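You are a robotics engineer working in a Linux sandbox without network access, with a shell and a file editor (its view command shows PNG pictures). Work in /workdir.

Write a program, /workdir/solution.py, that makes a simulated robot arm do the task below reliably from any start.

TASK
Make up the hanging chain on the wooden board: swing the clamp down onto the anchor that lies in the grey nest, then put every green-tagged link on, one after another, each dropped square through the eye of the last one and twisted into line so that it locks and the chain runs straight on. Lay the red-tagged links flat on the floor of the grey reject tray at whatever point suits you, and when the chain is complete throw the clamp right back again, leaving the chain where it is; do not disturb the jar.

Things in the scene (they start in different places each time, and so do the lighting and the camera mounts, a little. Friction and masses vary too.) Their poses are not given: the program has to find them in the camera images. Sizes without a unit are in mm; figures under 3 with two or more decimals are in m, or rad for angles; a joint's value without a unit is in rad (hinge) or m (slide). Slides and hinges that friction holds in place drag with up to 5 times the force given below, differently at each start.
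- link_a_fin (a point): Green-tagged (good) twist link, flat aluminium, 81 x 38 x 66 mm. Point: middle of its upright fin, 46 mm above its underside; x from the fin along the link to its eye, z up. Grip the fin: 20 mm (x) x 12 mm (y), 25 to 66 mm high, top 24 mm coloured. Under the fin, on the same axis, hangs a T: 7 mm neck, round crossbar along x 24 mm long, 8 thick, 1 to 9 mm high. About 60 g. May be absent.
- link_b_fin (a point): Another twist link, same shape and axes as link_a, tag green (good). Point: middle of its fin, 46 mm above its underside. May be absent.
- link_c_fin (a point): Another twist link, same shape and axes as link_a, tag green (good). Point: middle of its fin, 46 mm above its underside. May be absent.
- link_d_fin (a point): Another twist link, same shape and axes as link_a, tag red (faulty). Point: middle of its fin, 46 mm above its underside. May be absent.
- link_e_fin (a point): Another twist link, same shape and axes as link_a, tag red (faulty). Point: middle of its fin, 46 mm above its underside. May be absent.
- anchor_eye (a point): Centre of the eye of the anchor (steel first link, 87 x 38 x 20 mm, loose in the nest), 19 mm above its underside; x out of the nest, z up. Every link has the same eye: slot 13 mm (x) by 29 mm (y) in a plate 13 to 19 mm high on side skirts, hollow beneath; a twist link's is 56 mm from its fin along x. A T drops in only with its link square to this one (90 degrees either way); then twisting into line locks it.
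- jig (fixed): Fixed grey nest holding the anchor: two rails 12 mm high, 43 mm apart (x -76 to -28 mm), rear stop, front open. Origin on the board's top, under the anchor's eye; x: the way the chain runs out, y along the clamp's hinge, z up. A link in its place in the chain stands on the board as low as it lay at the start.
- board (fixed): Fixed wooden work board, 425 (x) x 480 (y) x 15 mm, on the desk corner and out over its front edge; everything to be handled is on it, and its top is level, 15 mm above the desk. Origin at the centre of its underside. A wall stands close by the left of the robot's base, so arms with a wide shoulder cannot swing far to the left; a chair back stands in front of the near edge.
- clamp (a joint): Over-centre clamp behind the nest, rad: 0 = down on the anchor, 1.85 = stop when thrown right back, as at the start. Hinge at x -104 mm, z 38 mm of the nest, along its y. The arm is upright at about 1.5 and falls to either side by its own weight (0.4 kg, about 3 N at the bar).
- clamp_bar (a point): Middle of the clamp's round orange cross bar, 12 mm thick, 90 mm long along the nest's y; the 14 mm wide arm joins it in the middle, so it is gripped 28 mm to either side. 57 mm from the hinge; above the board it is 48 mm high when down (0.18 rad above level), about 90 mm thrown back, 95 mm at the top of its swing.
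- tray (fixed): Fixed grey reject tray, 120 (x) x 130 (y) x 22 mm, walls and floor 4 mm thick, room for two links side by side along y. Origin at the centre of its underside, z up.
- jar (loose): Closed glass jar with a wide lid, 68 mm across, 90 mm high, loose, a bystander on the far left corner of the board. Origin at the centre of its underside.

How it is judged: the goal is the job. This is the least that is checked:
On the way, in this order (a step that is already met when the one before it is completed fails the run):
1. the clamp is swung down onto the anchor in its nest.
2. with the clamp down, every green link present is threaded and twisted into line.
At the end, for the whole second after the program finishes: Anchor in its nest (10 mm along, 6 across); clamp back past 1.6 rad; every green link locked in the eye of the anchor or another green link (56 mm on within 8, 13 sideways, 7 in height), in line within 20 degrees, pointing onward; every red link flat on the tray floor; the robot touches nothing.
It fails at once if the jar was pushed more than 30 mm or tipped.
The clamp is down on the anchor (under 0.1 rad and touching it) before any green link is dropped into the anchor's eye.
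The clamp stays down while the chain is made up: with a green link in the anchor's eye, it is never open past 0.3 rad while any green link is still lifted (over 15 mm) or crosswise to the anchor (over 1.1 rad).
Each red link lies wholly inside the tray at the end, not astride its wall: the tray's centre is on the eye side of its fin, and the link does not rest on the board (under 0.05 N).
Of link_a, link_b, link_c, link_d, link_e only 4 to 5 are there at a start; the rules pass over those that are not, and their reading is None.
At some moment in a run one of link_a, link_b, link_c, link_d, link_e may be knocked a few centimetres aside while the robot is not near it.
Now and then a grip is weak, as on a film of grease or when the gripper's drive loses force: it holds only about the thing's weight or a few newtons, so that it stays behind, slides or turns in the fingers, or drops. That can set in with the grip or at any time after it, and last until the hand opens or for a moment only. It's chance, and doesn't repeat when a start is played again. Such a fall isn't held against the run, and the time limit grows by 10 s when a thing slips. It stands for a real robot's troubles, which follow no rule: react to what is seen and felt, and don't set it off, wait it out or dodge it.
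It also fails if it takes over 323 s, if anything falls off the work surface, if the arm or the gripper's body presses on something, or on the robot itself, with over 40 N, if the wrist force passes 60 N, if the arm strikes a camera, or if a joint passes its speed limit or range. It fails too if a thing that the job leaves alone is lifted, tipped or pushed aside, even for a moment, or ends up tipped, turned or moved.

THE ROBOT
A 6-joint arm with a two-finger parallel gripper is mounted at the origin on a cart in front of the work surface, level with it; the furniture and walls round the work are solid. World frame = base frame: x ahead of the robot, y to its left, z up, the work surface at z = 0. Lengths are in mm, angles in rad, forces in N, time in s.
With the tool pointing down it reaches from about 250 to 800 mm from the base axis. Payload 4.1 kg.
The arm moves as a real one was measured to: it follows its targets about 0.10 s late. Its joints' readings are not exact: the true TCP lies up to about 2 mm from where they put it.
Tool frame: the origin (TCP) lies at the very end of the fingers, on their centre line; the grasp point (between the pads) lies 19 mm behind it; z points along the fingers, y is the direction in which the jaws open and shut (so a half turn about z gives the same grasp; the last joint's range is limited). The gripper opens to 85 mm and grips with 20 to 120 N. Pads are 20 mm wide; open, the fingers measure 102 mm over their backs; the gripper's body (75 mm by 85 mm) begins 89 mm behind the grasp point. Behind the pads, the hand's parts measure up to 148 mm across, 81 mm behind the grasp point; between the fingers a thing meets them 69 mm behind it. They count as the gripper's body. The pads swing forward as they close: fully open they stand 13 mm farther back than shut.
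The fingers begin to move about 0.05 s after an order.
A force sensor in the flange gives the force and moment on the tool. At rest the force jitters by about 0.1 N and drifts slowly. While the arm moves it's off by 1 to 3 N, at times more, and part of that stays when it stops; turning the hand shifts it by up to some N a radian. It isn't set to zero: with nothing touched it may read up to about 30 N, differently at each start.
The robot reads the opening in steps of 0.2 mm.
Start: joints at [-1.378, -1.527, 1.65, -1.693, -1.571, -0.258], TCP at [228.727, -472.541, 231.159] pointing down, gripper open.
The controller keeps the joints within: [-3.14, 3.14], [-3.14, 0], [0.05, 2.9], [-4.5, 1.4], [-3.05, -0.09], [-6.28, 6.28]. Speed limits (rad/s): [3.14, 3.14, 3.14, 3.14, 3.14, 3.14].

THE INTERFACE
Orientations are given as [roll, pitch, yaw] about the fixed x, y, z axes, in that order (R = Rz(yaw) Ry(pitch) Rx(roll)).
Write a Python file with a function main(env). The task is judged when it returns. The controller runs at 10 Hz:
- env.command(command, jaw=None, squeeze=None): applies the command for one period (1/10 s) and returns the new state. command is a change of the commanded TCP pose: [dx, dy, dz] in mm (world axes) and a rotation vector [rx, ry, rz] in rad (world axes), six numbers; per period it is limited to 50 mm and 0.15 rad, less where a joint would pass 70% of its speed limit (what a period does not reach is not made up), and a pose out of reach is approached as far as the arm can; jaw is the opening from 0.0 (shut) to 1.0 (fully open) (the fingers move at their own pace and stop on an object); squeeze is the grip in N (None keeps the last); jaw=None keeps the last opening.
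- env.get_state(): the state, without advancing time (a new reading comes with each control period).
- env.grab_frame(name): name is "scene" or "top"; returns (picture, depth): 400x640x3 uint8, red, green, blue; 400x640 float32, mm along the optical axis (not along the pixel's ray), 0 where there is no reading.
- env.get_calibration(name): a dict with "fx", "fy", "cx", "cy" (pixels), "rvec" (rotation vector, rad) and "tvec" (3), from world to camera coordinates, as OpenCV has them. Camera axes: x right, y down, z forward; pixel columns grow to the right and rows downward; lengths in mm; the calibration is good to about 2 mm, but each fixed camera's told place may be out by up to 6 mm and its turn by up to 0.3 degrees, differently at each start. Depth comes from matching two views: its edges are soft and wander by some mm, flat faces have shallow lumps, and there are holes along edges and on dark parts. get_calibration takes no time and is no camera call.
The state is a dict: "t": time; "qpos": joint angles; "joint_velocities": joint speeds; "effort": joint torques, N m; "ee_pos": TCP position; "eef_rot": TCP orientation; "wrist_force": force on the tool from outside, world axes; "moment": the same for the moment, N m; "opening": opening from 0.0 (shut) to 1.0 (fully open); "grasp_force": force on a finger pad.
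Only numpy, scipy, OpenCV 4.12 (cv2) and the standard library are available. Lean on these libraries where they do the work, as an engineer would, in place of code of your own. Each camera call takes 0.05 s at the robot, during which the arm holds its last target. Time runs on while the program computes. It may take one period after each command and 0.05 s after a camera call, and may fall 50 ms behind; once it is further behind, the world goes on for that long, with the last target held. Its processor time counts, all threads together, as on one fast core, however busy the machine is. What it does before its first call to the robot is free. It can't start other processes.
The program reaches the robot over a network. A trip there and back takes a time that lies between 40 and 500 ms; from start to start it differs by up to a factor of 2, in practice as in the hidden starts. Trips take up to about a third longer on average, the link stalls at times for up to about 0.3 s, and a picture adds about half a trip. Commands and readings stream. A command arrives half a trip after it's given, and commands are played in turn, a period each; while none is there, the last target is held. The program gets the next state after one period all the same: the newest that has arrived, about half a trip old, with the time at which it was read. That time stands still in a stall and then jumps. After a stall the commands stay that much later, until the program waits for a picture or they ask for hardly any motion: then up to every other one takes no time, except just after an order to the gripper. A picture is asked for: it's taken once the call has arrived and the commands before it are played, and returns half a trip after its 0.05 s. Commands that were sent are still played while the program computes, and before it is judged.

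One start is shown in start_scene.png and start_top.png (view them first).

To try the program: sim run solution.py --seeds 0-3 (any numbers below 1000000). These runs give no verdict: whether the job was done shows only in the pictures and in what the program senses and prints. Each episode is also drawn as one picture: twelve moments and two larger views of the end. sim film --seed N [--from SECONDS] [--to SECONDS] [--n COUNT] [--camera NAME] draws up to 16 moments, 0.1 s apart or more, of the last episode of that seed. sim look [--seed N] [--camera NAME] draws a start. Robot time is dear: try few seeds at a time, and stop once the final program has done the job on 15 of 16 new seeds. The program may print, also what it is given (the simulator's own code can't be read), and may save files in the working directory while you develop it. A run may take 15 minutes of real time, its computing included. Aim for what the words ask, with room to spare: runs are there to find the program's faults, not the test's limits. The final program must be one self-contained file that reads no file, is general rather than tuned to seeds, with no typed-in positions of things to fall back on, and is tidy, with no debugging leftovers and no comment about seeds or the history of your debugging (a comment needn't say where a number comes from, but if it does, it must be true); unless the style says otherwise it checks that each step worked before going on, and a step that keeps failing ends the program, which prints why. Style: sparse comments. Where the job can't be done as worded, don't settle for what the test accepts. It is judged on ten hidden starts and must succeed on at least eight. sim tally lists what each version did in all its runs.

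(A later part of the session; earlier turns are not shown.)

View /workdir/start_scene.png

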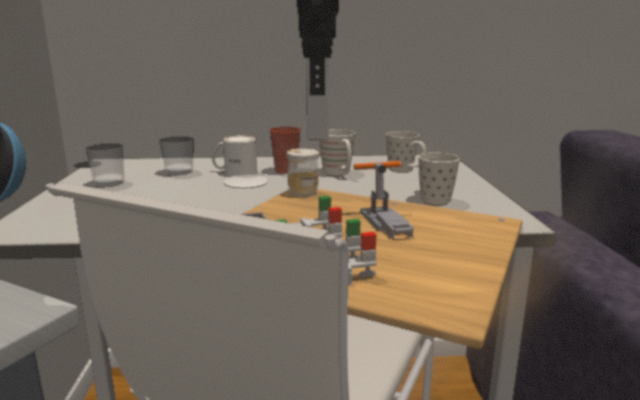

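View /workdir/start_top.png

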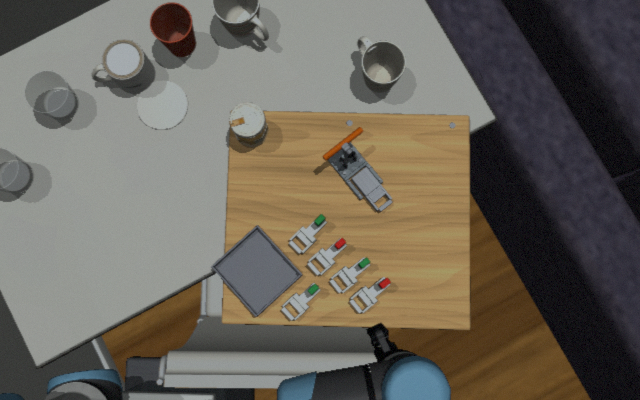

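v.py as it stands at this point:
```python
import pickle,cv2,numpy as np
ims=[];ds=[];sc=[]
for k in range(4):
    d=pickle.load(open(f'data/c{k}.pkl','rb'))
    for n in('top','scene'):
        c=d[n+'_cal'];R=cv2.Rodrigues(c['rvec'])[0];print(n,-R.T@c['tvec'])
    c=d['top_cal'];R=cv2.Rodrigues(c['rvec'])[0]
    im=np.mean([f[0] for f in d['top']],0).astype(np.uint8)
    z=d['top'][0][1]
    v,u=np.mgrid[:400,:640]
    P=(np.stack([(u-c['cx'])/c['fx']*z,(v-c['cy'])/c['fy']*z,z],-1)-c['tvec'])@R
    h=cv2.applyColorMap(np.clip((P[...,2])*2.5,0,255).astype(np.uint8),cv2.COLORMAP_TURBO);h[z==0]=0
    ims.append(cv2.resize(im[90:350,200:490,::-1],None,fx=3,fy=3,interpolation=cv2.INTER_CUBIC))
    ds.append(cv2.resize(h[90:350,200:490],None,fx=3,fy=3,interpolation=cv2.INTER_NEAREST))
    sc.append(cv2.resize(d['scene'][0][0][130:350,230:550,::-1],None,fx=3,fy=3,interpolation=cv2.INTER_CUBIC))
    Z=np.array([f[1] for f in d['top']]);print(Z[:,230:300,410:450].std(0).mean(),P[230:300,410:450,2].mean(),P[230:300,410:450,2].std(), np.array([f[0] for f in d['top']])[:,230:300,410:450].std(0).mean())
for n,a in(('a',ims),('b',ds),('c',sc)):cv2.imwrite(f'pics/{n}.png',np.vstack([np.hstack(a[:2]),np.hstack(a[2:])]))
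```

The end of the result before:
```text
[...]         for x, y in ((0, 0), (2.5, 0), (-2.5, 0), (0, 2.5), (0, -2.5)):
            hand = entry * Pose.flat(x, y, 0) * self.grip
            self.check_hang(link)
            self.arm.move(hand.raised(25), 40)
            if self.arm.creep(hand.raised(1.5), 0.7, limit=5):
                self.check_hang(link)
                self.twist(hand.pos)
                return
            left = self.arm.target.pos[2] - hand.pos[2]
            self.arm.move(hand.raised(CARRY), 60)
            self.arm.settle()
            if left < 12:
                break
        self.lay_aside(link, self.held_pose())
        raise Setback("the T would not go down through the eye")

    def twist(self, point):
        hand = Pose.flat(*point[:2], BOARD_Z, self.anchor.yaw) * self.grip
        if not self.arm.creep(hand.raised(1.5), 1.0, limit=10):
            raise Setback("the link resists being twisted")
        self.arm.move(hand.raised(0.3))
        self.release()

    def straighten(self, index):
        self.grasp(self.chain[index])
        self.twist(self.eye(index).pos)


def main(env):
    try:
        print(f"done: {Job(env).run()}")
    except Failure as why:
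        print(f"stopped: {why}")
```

```bash
cd /workdir; md5sum solution.py; sim run solution.py --seeds 1000-1007 | tee f1.txt
```

```text
ac4f6d477038ba27f775b77bd88b50b7  solution.py
seed 1000: ran (215.62 s, 9.37 s of it while the program computed)
  peaks (forces smoothed over 0.04 s; joint_speed as a share of its limit): {'wrist_N': 12.69, 'joint_speed': 0.53}
  printed:
    0 s: calibrating the camera
        corrected by 4.3 mm, which needs confirming
    25 s: calibrating the camera
    48 s: closing the clamp
    67 s: rejecting red link 1
    86 s: threading link 1
    114 s: threading link 2
    140 s: threading link 3
    166 s: rejecting red link 2
    190 s: throwing the clamp back
    done: 3 links in line within 0.2 degrees, 2 in the tray, clamp back at 1.85 rad
seed 1001: ran (203.06 s, 10.02 s of it while the program computed)
  peaks (forces smoothed over 0.04 s; joint_speed as a share of its limit): {'wrist_N': 11.91, 'joint_speed': 0.5}
  printed:
    0 s: calibrating the camera
        corrected by 6.6 mm, which needs confirming
    22 s: calibrating the camera
    43 s: closing the clamp
    60 s: rejecting red link 1
    78 s: threading link 1
    102 s: rejecting red link 2
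    121 s: threading link 2
    145 s: threading link 3
        the link was felt to slip in the fingers
    156 s: threading link 3
        the grip feels weak
    181 s: throwing the clamp back
    done: 3 links in line within 0.4 degrees, 2 in the tray, clamp back at 1.85 rad
seed 1002: ran (183.03 s, 9.6 s of it while the program computed)
  peaks (forces smoothed over 0.04 s; joint_speed as a share of its limit): {'wrist_N': 12.17, 'joint_speed': 0.47}
  printed:
    0 s: calibrating the camera
        corrected by 7.4 mm, which needs confirming
    20 s: calibrating the camera
    40 s: closing the clamp
    57 s: rejecting red link 1
    74 s: rejecting red link 2
    92 s: threading link 1
        the grip feels weak
    116 s: threading link 2
    139 s: threading link 3
    161 s: throwing the clamp back
    done: 3 links in line within 1.0 degrees, 2 in the tray, clamp back at 1.85 rad
seed 1003: ran (247.81 s, 11.16 s of it while the program computed)
  peaks (forces smoothed over 0.04 s; joint_speed as a share of its limit): {'wrist_N': 10.07, 'joint_speed': 0.53}
  printed:
    0 s: calibrating the camera
        the link moved after it was centred
    23 s: calibrating the camera
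        corrected by 4.5 mm, which needs confirming
    46 s: calibrating the camera
    68 s: closing the clamp
    88 s: rejecting red link 1
    106 s: threading link 1
    133 s: threading link 2
        the link was felt to slip in the fingers
    147 s: threading link 2
    176 s: rejecting red link 2
    196 s: threading link 3
    222 s: throwing the clamp back
    done: 3 links in line within 0.6 degrees, 2 in the tray, clamp back at 1.86 rad
seed 1004: ran (219.21 s, 8.86 s of it while the program computed)
  peaks (forces smoothed over 0.04 s; joint_speed as a share of its limit): {'wrist_N': 13.26, 'joint_speed': 0.56}
  printed:
    0 s: calibrating the camera
        the link moved after it was centred
    24 s: calibrating the camera
        corrected by 6.6 mm, which needs confirming
    48 s: calibrating the camera
    69 s: closing the clamp
    88 s: rejecting red link 1
    107 s: threading link 1
        the link was felt to slip in the fingers
    123 s: threading link 1
    149 s: threading link 2
    175 s: rejecting red link 2
    195 s: throwing the clamp back
    done: 2 links in line within 0.4 degrees, 2 in the tray, clamp back at 1.84 rad
seed 1005: ran (217.81 s, 9.16 s of it while the program computed)
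  peaks (forces smoothed over 0.04 s; joint_speed as a share of its limit): {'wrist_N': 12.07, 'joint_speed': 0.49}
  printed:
    0 s: calibrating the camera
        corrected by 7.7 mm, which needs confirming
    22 s: calibrating the camera
    43 s: closing the clamp
    60 s: threading link 1
        the link was felt to slip in the fingers
    73 s: threading link 1
    98 s: rejecting red link 1
    114 s: threading link 2
        the T would not go down through the eye
    142 s: threading link 2
    164 s: rejecting red link 2
        the link was felt to slip in the fingers
    176 s: rejecting red link 2
    195 s: throwing the clamp back
    done: 2 links in line within 2.0 degrees, 2 in the tray, clamp back at 1.85 rad
seed 1006: ran (181.42 s, 8.36 s of it while the program computed)
  peaks (forces smoothed over 0.04 s; joint_speed as a share of its limit): {'wrist_N': 31.42, 'joint_speed': 0.49}
  printed:
    0 s: calibrating the camera
    21 s: closing the clamp
    39 s: rejecting red link 1
        the link was felt to slip in the fingers
    51 s: rejecting red link 1
        the grip feels weak
        the link was felt to slip in the fingers
    68 s: rejecting red link 1
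    85 s: threading link 1
    110 s: threading link 2
    134 s: threading link 3
    158 s: throwing the clamp back
    done: 3 links in line within 0.5 degrees, 1 in the tray, clamp back at 1.85 rad
seed 1007: ran (206.1 s, 7.66 s of it while the program computed)
  peaks (forces smoothed over 0.04 s; joint_speed as a share of its limit): {'wrist_N': 12.12, 'joint_speed': 0.5}
  printed:
    0 s: calibrating the camera
        corrected by 3.5 mm, which needs confirming
    23 s: calibrating the camera
    44 s: closing the clamp
    61 s: threading link 1
        the T would not go down through the eye
    94 s: threading link 1
    118 s: threading link 2
    142 s: rejecting red link 1
    159 s: threading link 3
    184 s: throwing the clamp back
    done: 3 links in line within 0.2 degrees, 1 in the tray, clamp back at 1.85 rad
seed 1000 drawn, picture: /workdir/pics/film_87_1000.png
seed 1001 drawn, picture: /workdir/pics/film_87_1001.png
seed 1002 drawn, picture: /workdir/pics/film_87_1002.png
seed 1003 drawn, picture: /workdir/pics/film_87_1003.png
seed 1004 drawn, picture: /workdir/pics/film_87_1004.png
seed 1005 drawn, picture: /workdir/pics/film_87_1005.png
seed 1006 drawn, picture: /workdir/pics/film_87_1006.png
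seed 1007 drawn, picture: /workdir/pics/film_87_1007.png
8 run
```

```bash
cd /workdir; sim run solution.py --seeds 1008-1015 | tee f2.txt; python3 - <<'E'
import cv2,glob,numpy as np
T=[];S=[]
for s in range(1000,1016):
    im=cv2.imread(glob.glob(f'pics/film_*_{s}.png')[0])
    T.append(cv2.putText(cv2.resize(im[780:1060,180:480],(450,420),interpolation=cv2.INTER_CUBIC),str(s),(340,70),0,.8,(0,0,0),2))
    S.append(cv2.resize(im[820:1020,790:1070],(450,320),interpolation=cv2.INTER_CUBIC))
for n,A in(('a',T),('b',S)):cv2.imwrite(f'pics/{n}.png',np.vstack([np.hstack(A[i:i+4]) for i in range(0,16,4)]))
E
```

View /workdir/pics/a.png

View /workdir/pics/b.png

```text
seed 1008: ran (206.01 s, 8.04 s of it while the program computed)
  peaks (forces smoothed over 0.04 s; joint_speed as a share of its limit): {'wrist_N': 11.17, 'joint_speed': 0.53}
  printed:
    0 s: calibrating the camera
        corrected by 7.8 mm, which needs confirming
    23 s: calibrating the camera
    45 s: closing the clamp
    62 s: rejecting red link 1
    81 s: threading link 1
        the link was felt to slip in the fingers
    111 s: threading link 1
    134 s: threading link 2
    158 s: threading link 3
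    183 s: throwing the clamp back
    done: 3 links in line within 0.6 degrees, 1 in the tray, clamp back at 1.84 rad
seed 1009: ran (225.34 s, 11.39 s of it while the program computed)
  peaks (forces smoothed over 0.04 s; joint_speed as a share of its limit): {'wrist_N': 12.66, 'joint_speed': 0.58}
  printed:
    0 s: calibrating the camera
        corrected by 4.9 mm, which needs confirming
    23 s: calibrating the camera
    44 s: closing the clamp
    62 s: rejecting red link 1
    81 s: rejecting red link 2
    99 s: threading link 1
    124 s: threading link 2
    147 s: threading link 3
        the link was felt to slip in the fingers
    168 s: threading link 3
        the link was felt to slip in the fingers
    180 s: threading link 3
    203 s: throwing the clamp back
    done: 3 links in line within 0.3 degrees, 2 in the tray, clamp back at 1.86 rad
seed 1010: ran (60.98 s, 4.8 s of it while the program computed)
  peaks (forces smoothed over 0.04 s; joint_speed as a share of its limit): {'wrist_N': 3.85, 'joint_speed': 0.49}
  printed:
    0 s: calibrating the camera
        corrected by 3.2 mm, which needs confirming
    20 s: calibrating the camera
    40 s: closing the clamp
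    58 s: rejecting red link 1
    stopped: a red link has fallen over
seed 1011: ran (226.63 s, 10.54 s of it while the program computed)
  peaks (forces smoothed over 0.04 s; joint_speed as a share of its limit): {'wrist_N': 13.19, 'joint_speed': 0.56}
  printed:
    0 s: calibrating the camera
        corrected by 8.8 mm, which needs confirming
    25 s: calibrating the camera
    48 s: closing the clamp
    67 s: threading link 1
        the link was felt to slip in the fingers
    81 s: threading link 1
    107 s: threading link 2
        the grip feels weak
    134 s: rejecting red link 1
    154 s: rejecting red link 2
    175 s: threading link 3
    201 s: throwing the clamp back
    done: 3 links in line within 0.2 degrees, 2 in the tray, clamp back at 1.84 rad
seed 1012: ran (71.52 s, 4.12 s of it while the program computed)
  peaks (forces smoothed over 0.04 s; joint_speed as a share of its limit): {'wrist_N': 5.55, 'joint_speed': 0.5}
  printed:
    0 s: calibrating the camera
        corrected by 7.4 mm, which needs confirming
    25 s: calibrating the camera
    48 s: closing the clamp
    68 s: setting a link down clear
    stopped: a green link has fallen over
seed 1013: ran (187.22 s, 7.93 s of it while the program computed)
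  peaks (forces smoothed over 0.04 s; joint_speed as a share of its limit): {'wrist_N': 10.42, 'joint_speed': 0.5}
  printed:
    0 s: calibrating the camera
        corrected by 2.3 mm, which needs confirming
    21 s: calibrating the camera
        the link moved after it was centred
    41 s: calibrating the camera
    62 s: closing the clamp
    79 s: rejecting red link 1
    96 s: rejecting red link 2
    115 s: threading link 1
    140 s: threading link 2
    165 s: throwing the clamp back
    done: 2 links in line within 0.3 degrees, 2 in the tray, clamp back at 1.85 rad
seed 1014: ran (157.59 s, 7.37 s of it while the program computed)
  peaks (forces smoothed over 0.04 s; joint_speed as a share of its limit): {'wrist_N': 10.79, 'joint_speed': 0.52}
  printed:
    0 s: calibrating the camera
    20 s: closing the clamp
    37 s: rejecting red link 1
        the jaws missed the fin
    48 s: threading link 1
        the grip feels weak
    74 s: threading link 2
    97 s: rejecting red link 1
        the link was felt to slip in the fingers
    116 s: rejecting red link 2
    135 s: throwing the clamp back
    done: 2 links in line within 0.5 degrees, 2 in the tray, clamp back at 1.85 rad
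seed 1015: ran (193.14 s, 7.69 s of it while the program computed)
  peaks (forces smoothed over 0.04 s; joint_speed as a share of its limit): {'wrist_N': 12.46, 'joint_speed': 0.51}
  printed:
    0 s: calibrating the camera
        corrected by 8.7 mm, which needs confirming
    21 s: calibrating the camera
        the link moved after it was centred
    42 s: calibrating the camera
    63 s: closing the clamp
    80 s: threading link 1
    105 s: threading link 2
    129 s: threading link 3
    152 s: rejecting red link 1
    170 s: throwing the clamp back
    done: 3 links in line within 0.3 degrees, 1 in the tray, clamp back at 1.85 rad
seed 1008 drawn, picture: /workdir/pics/film_95_1008.png
seed 1009 drawn, picture: /workdir/pics/film_95_1009.png
seed 1010 drawn, picture: /workdir/pics/film_95_1010.png
seed 1011 drawn, picture: /workdir/pics/film_95_1011.png
seed 1012 drawn, picture: /workdir/pics/film_95_1012.png
seed 1013 drawn, picture: /workdir/pics/film_95_1013.png
seed 1014 drawn, picture: /workdir/pics/film_95_1014.png
seed 1015 drawn, picture: /workdir/pics/film_95_1015.png
8 run
```

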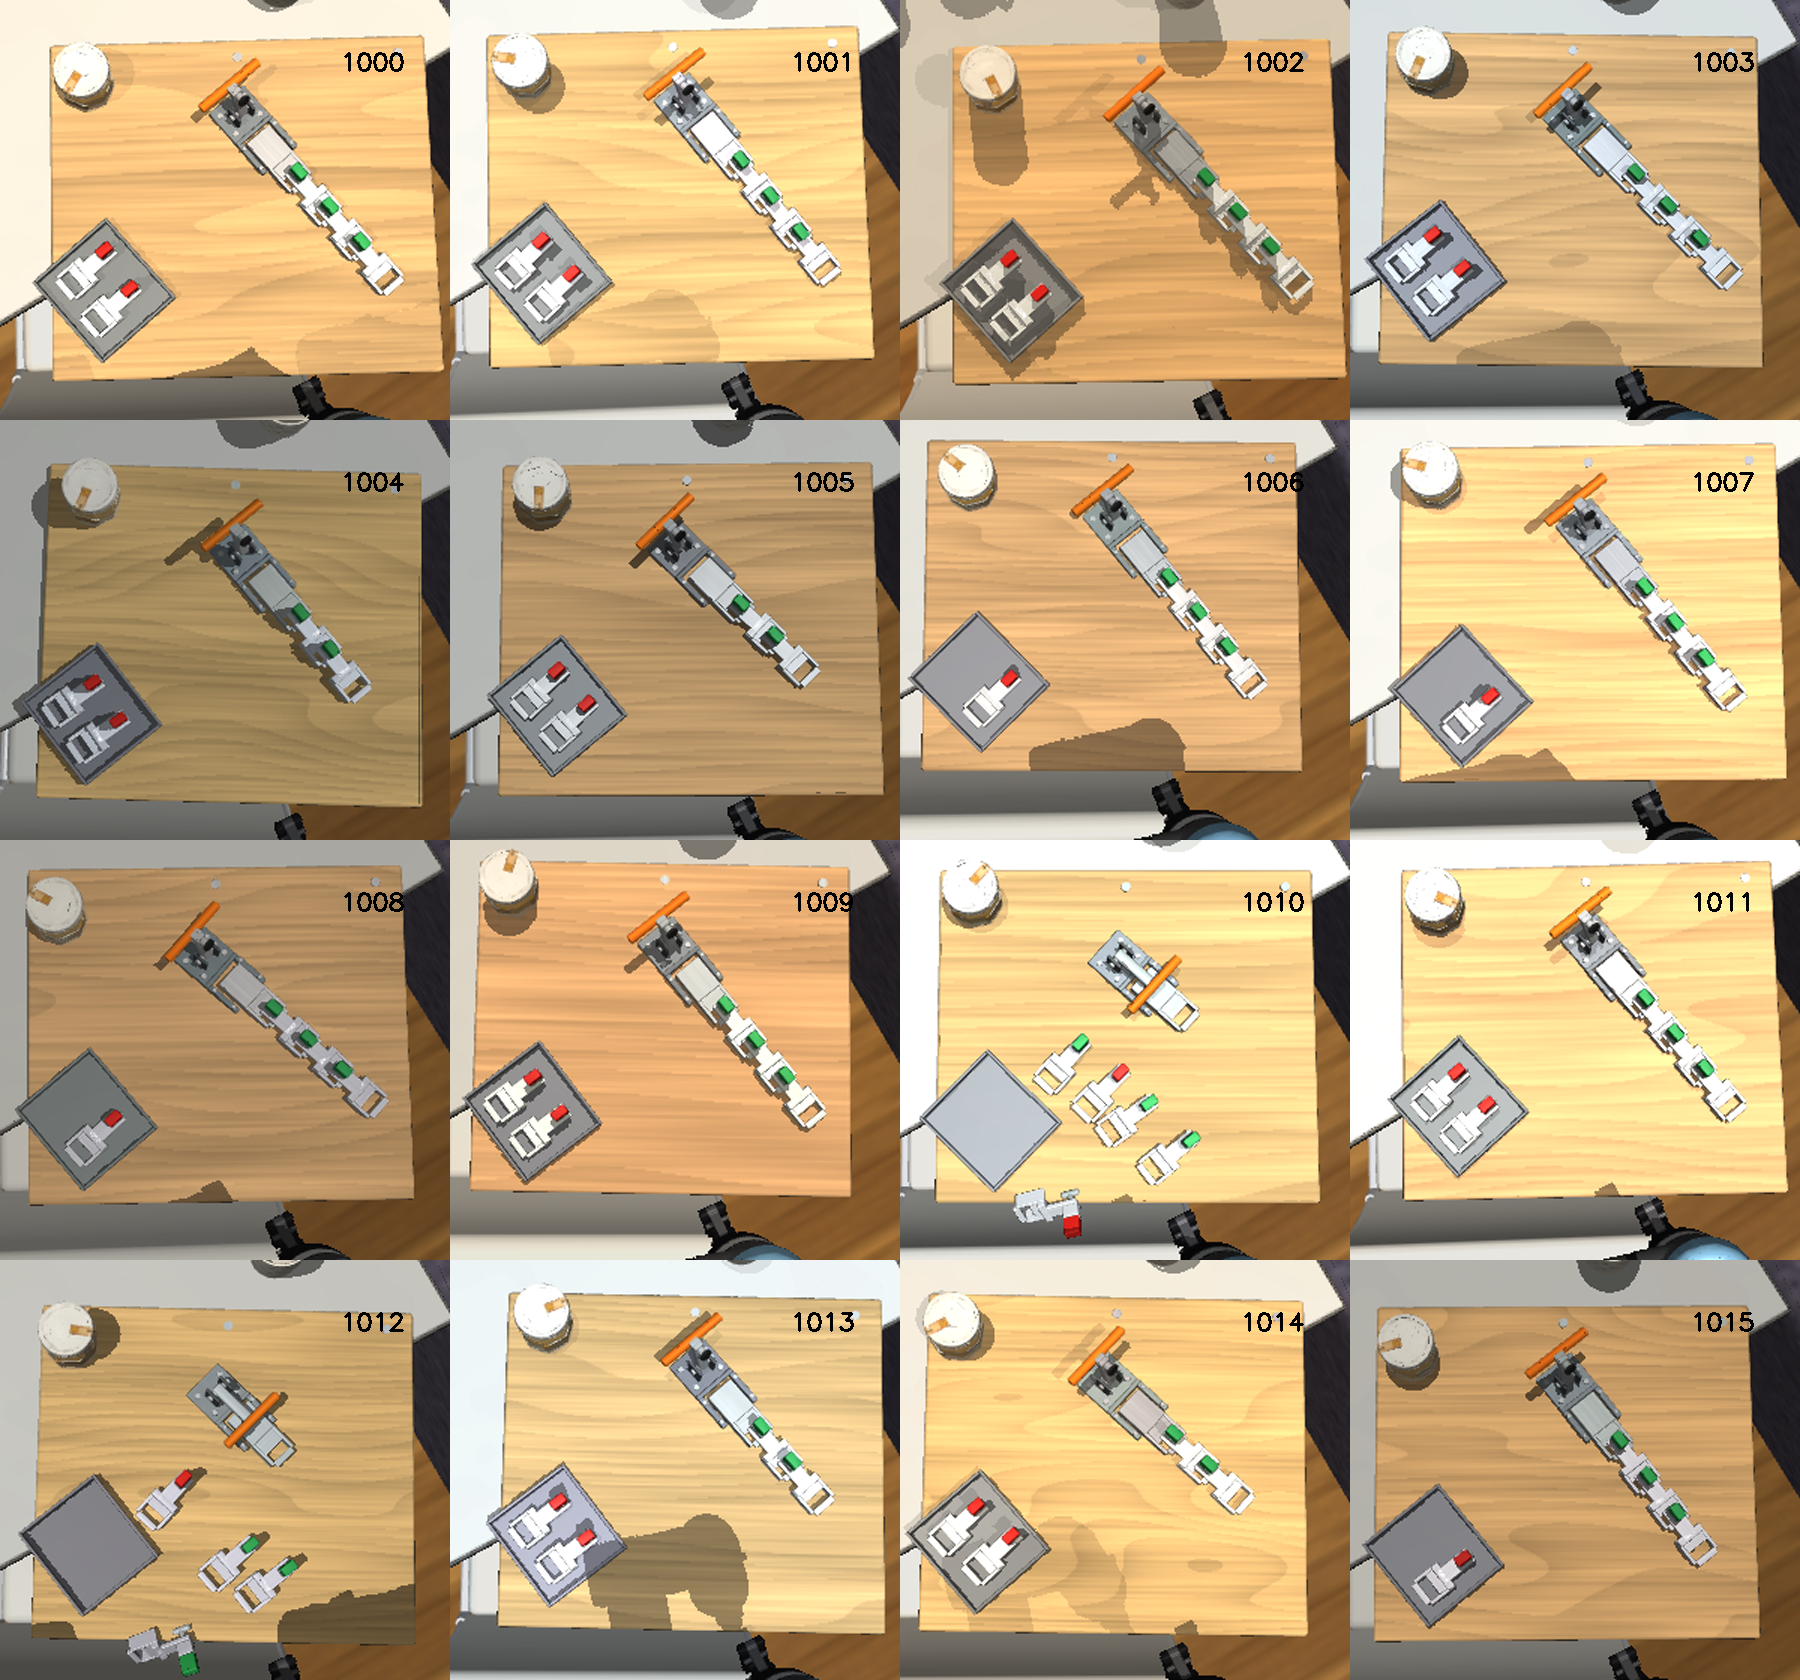

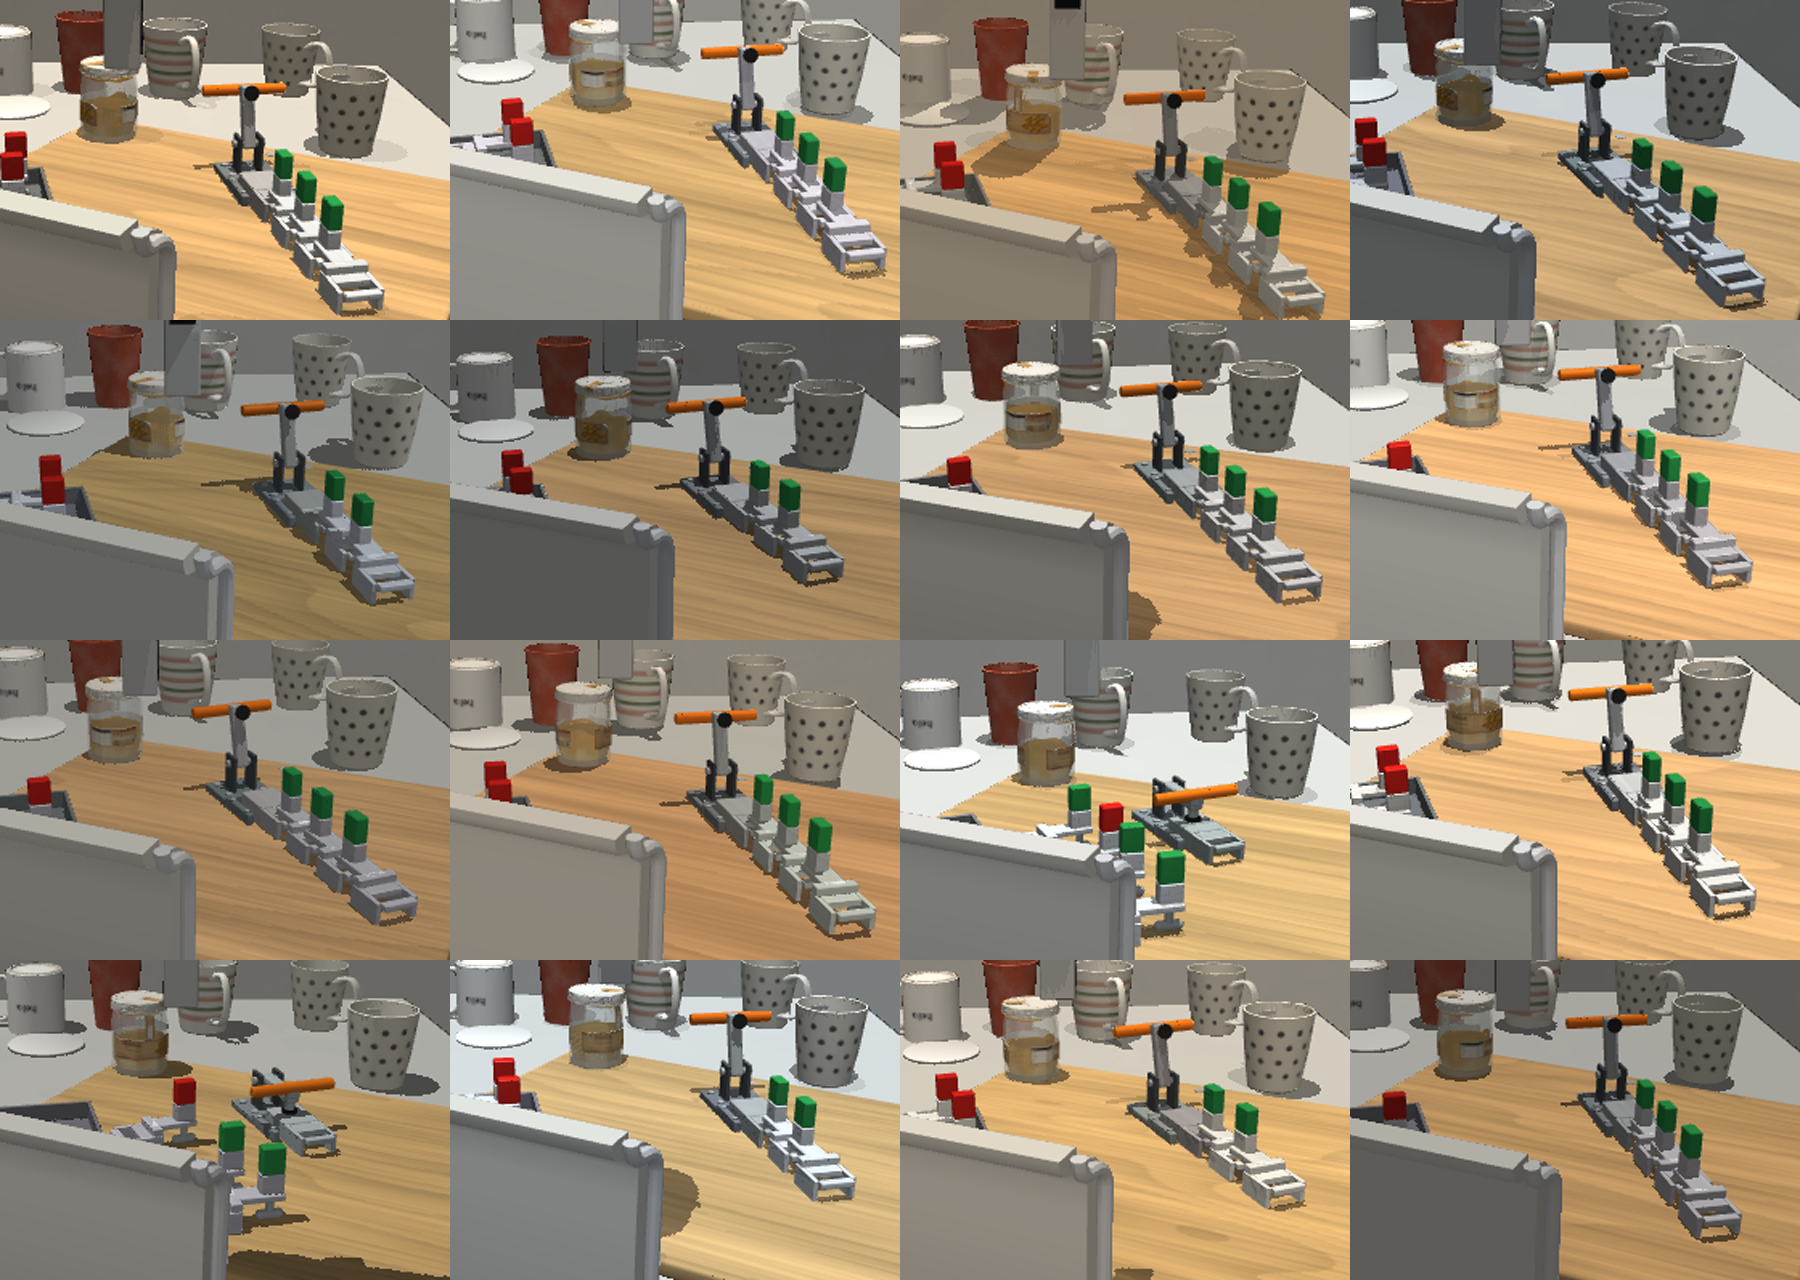

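```bash
cd /workdir; sim film --seed 1010 --from 0 --to 60 --n 16 --camera top; sim film --seed 1012 --from 0 --to 70 --n 16 --camera top; python3 - <<'E'
import cv2,glob,numpy as np
cv2.imwrite('pics/a.png',np.vstack([cv2.imread(glob.glob(f'pics/part_*_{s}.png')[0]) for s in(1010,1012)]))
E
cat solution.py dbg.py > dev.py; sim run dev.py --seeds 1010,1012
```

View /workdir/pics/a.png

```text
picture: /workdir/pics/part_6_1010.png
picture: /workdir/pics/part_7_1012.png
seed 1010: ran (60.88 s, 4.51 s of it while the program computed)
  peaks (forces smoothed over 0.04 s; joint_speed as a share of its limit): {'wrist_N': 3.88, 'joint_speed': 0.49}
  printed:
    0 s: calibrating the camera
        corrected by 3.1 mm, which needs confirming
    20 s: calibrating the camera
          shift [3.2 0.1 0. ] [-1.3  2.5 -0.4] anchor [4.1 0.6 0. ]
          clamp 1.84 chain loose g0.86 g0.87 g0.85 r!TILT0.82 r0.87
    40 s: closing the clamp
          clamp -0.01 chain loose g0.84 g0.88 g0.86 r!TILT0.83 r0.87
    58 s: rejecting red link 1
    stopped: a red link has fallen over
    data/r35045.pkl
seed 1012: ran (69.23 s, 3.72 s of it while the program computed)
  peaks (forces smoothed over 0.04 s; joint_speed as a share of its limit): {'wrist_N': 5.59, 'joint_speed': 0.5}
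  printed:
    0 s: calibrating the camera
        corrected by 7.0 mm, which needs confirming
    23 s: calibrating the camera
          shift [-7.3 -0.9  0. ] [1.2 0.  3. ] anchor [2.3 0.8 0. ]
          clamp 1.83 chain loose g!TILT0.85 g0.86 g0.89 r0.86
    47 s: closing the clamp
          clamp -0.02 chain loose g!TILT0.84 g0.84 g0.88 r0.86
    66 s: setting a link down clear
    stopped: a green link has fallen over
    data/r35928.pkl
seed 1010 drawn, picture: /workdir/pics/film_97_1010.png
seed 1012 drawn, picture: /workdir/pics/film_97_1012.png
2 run
```

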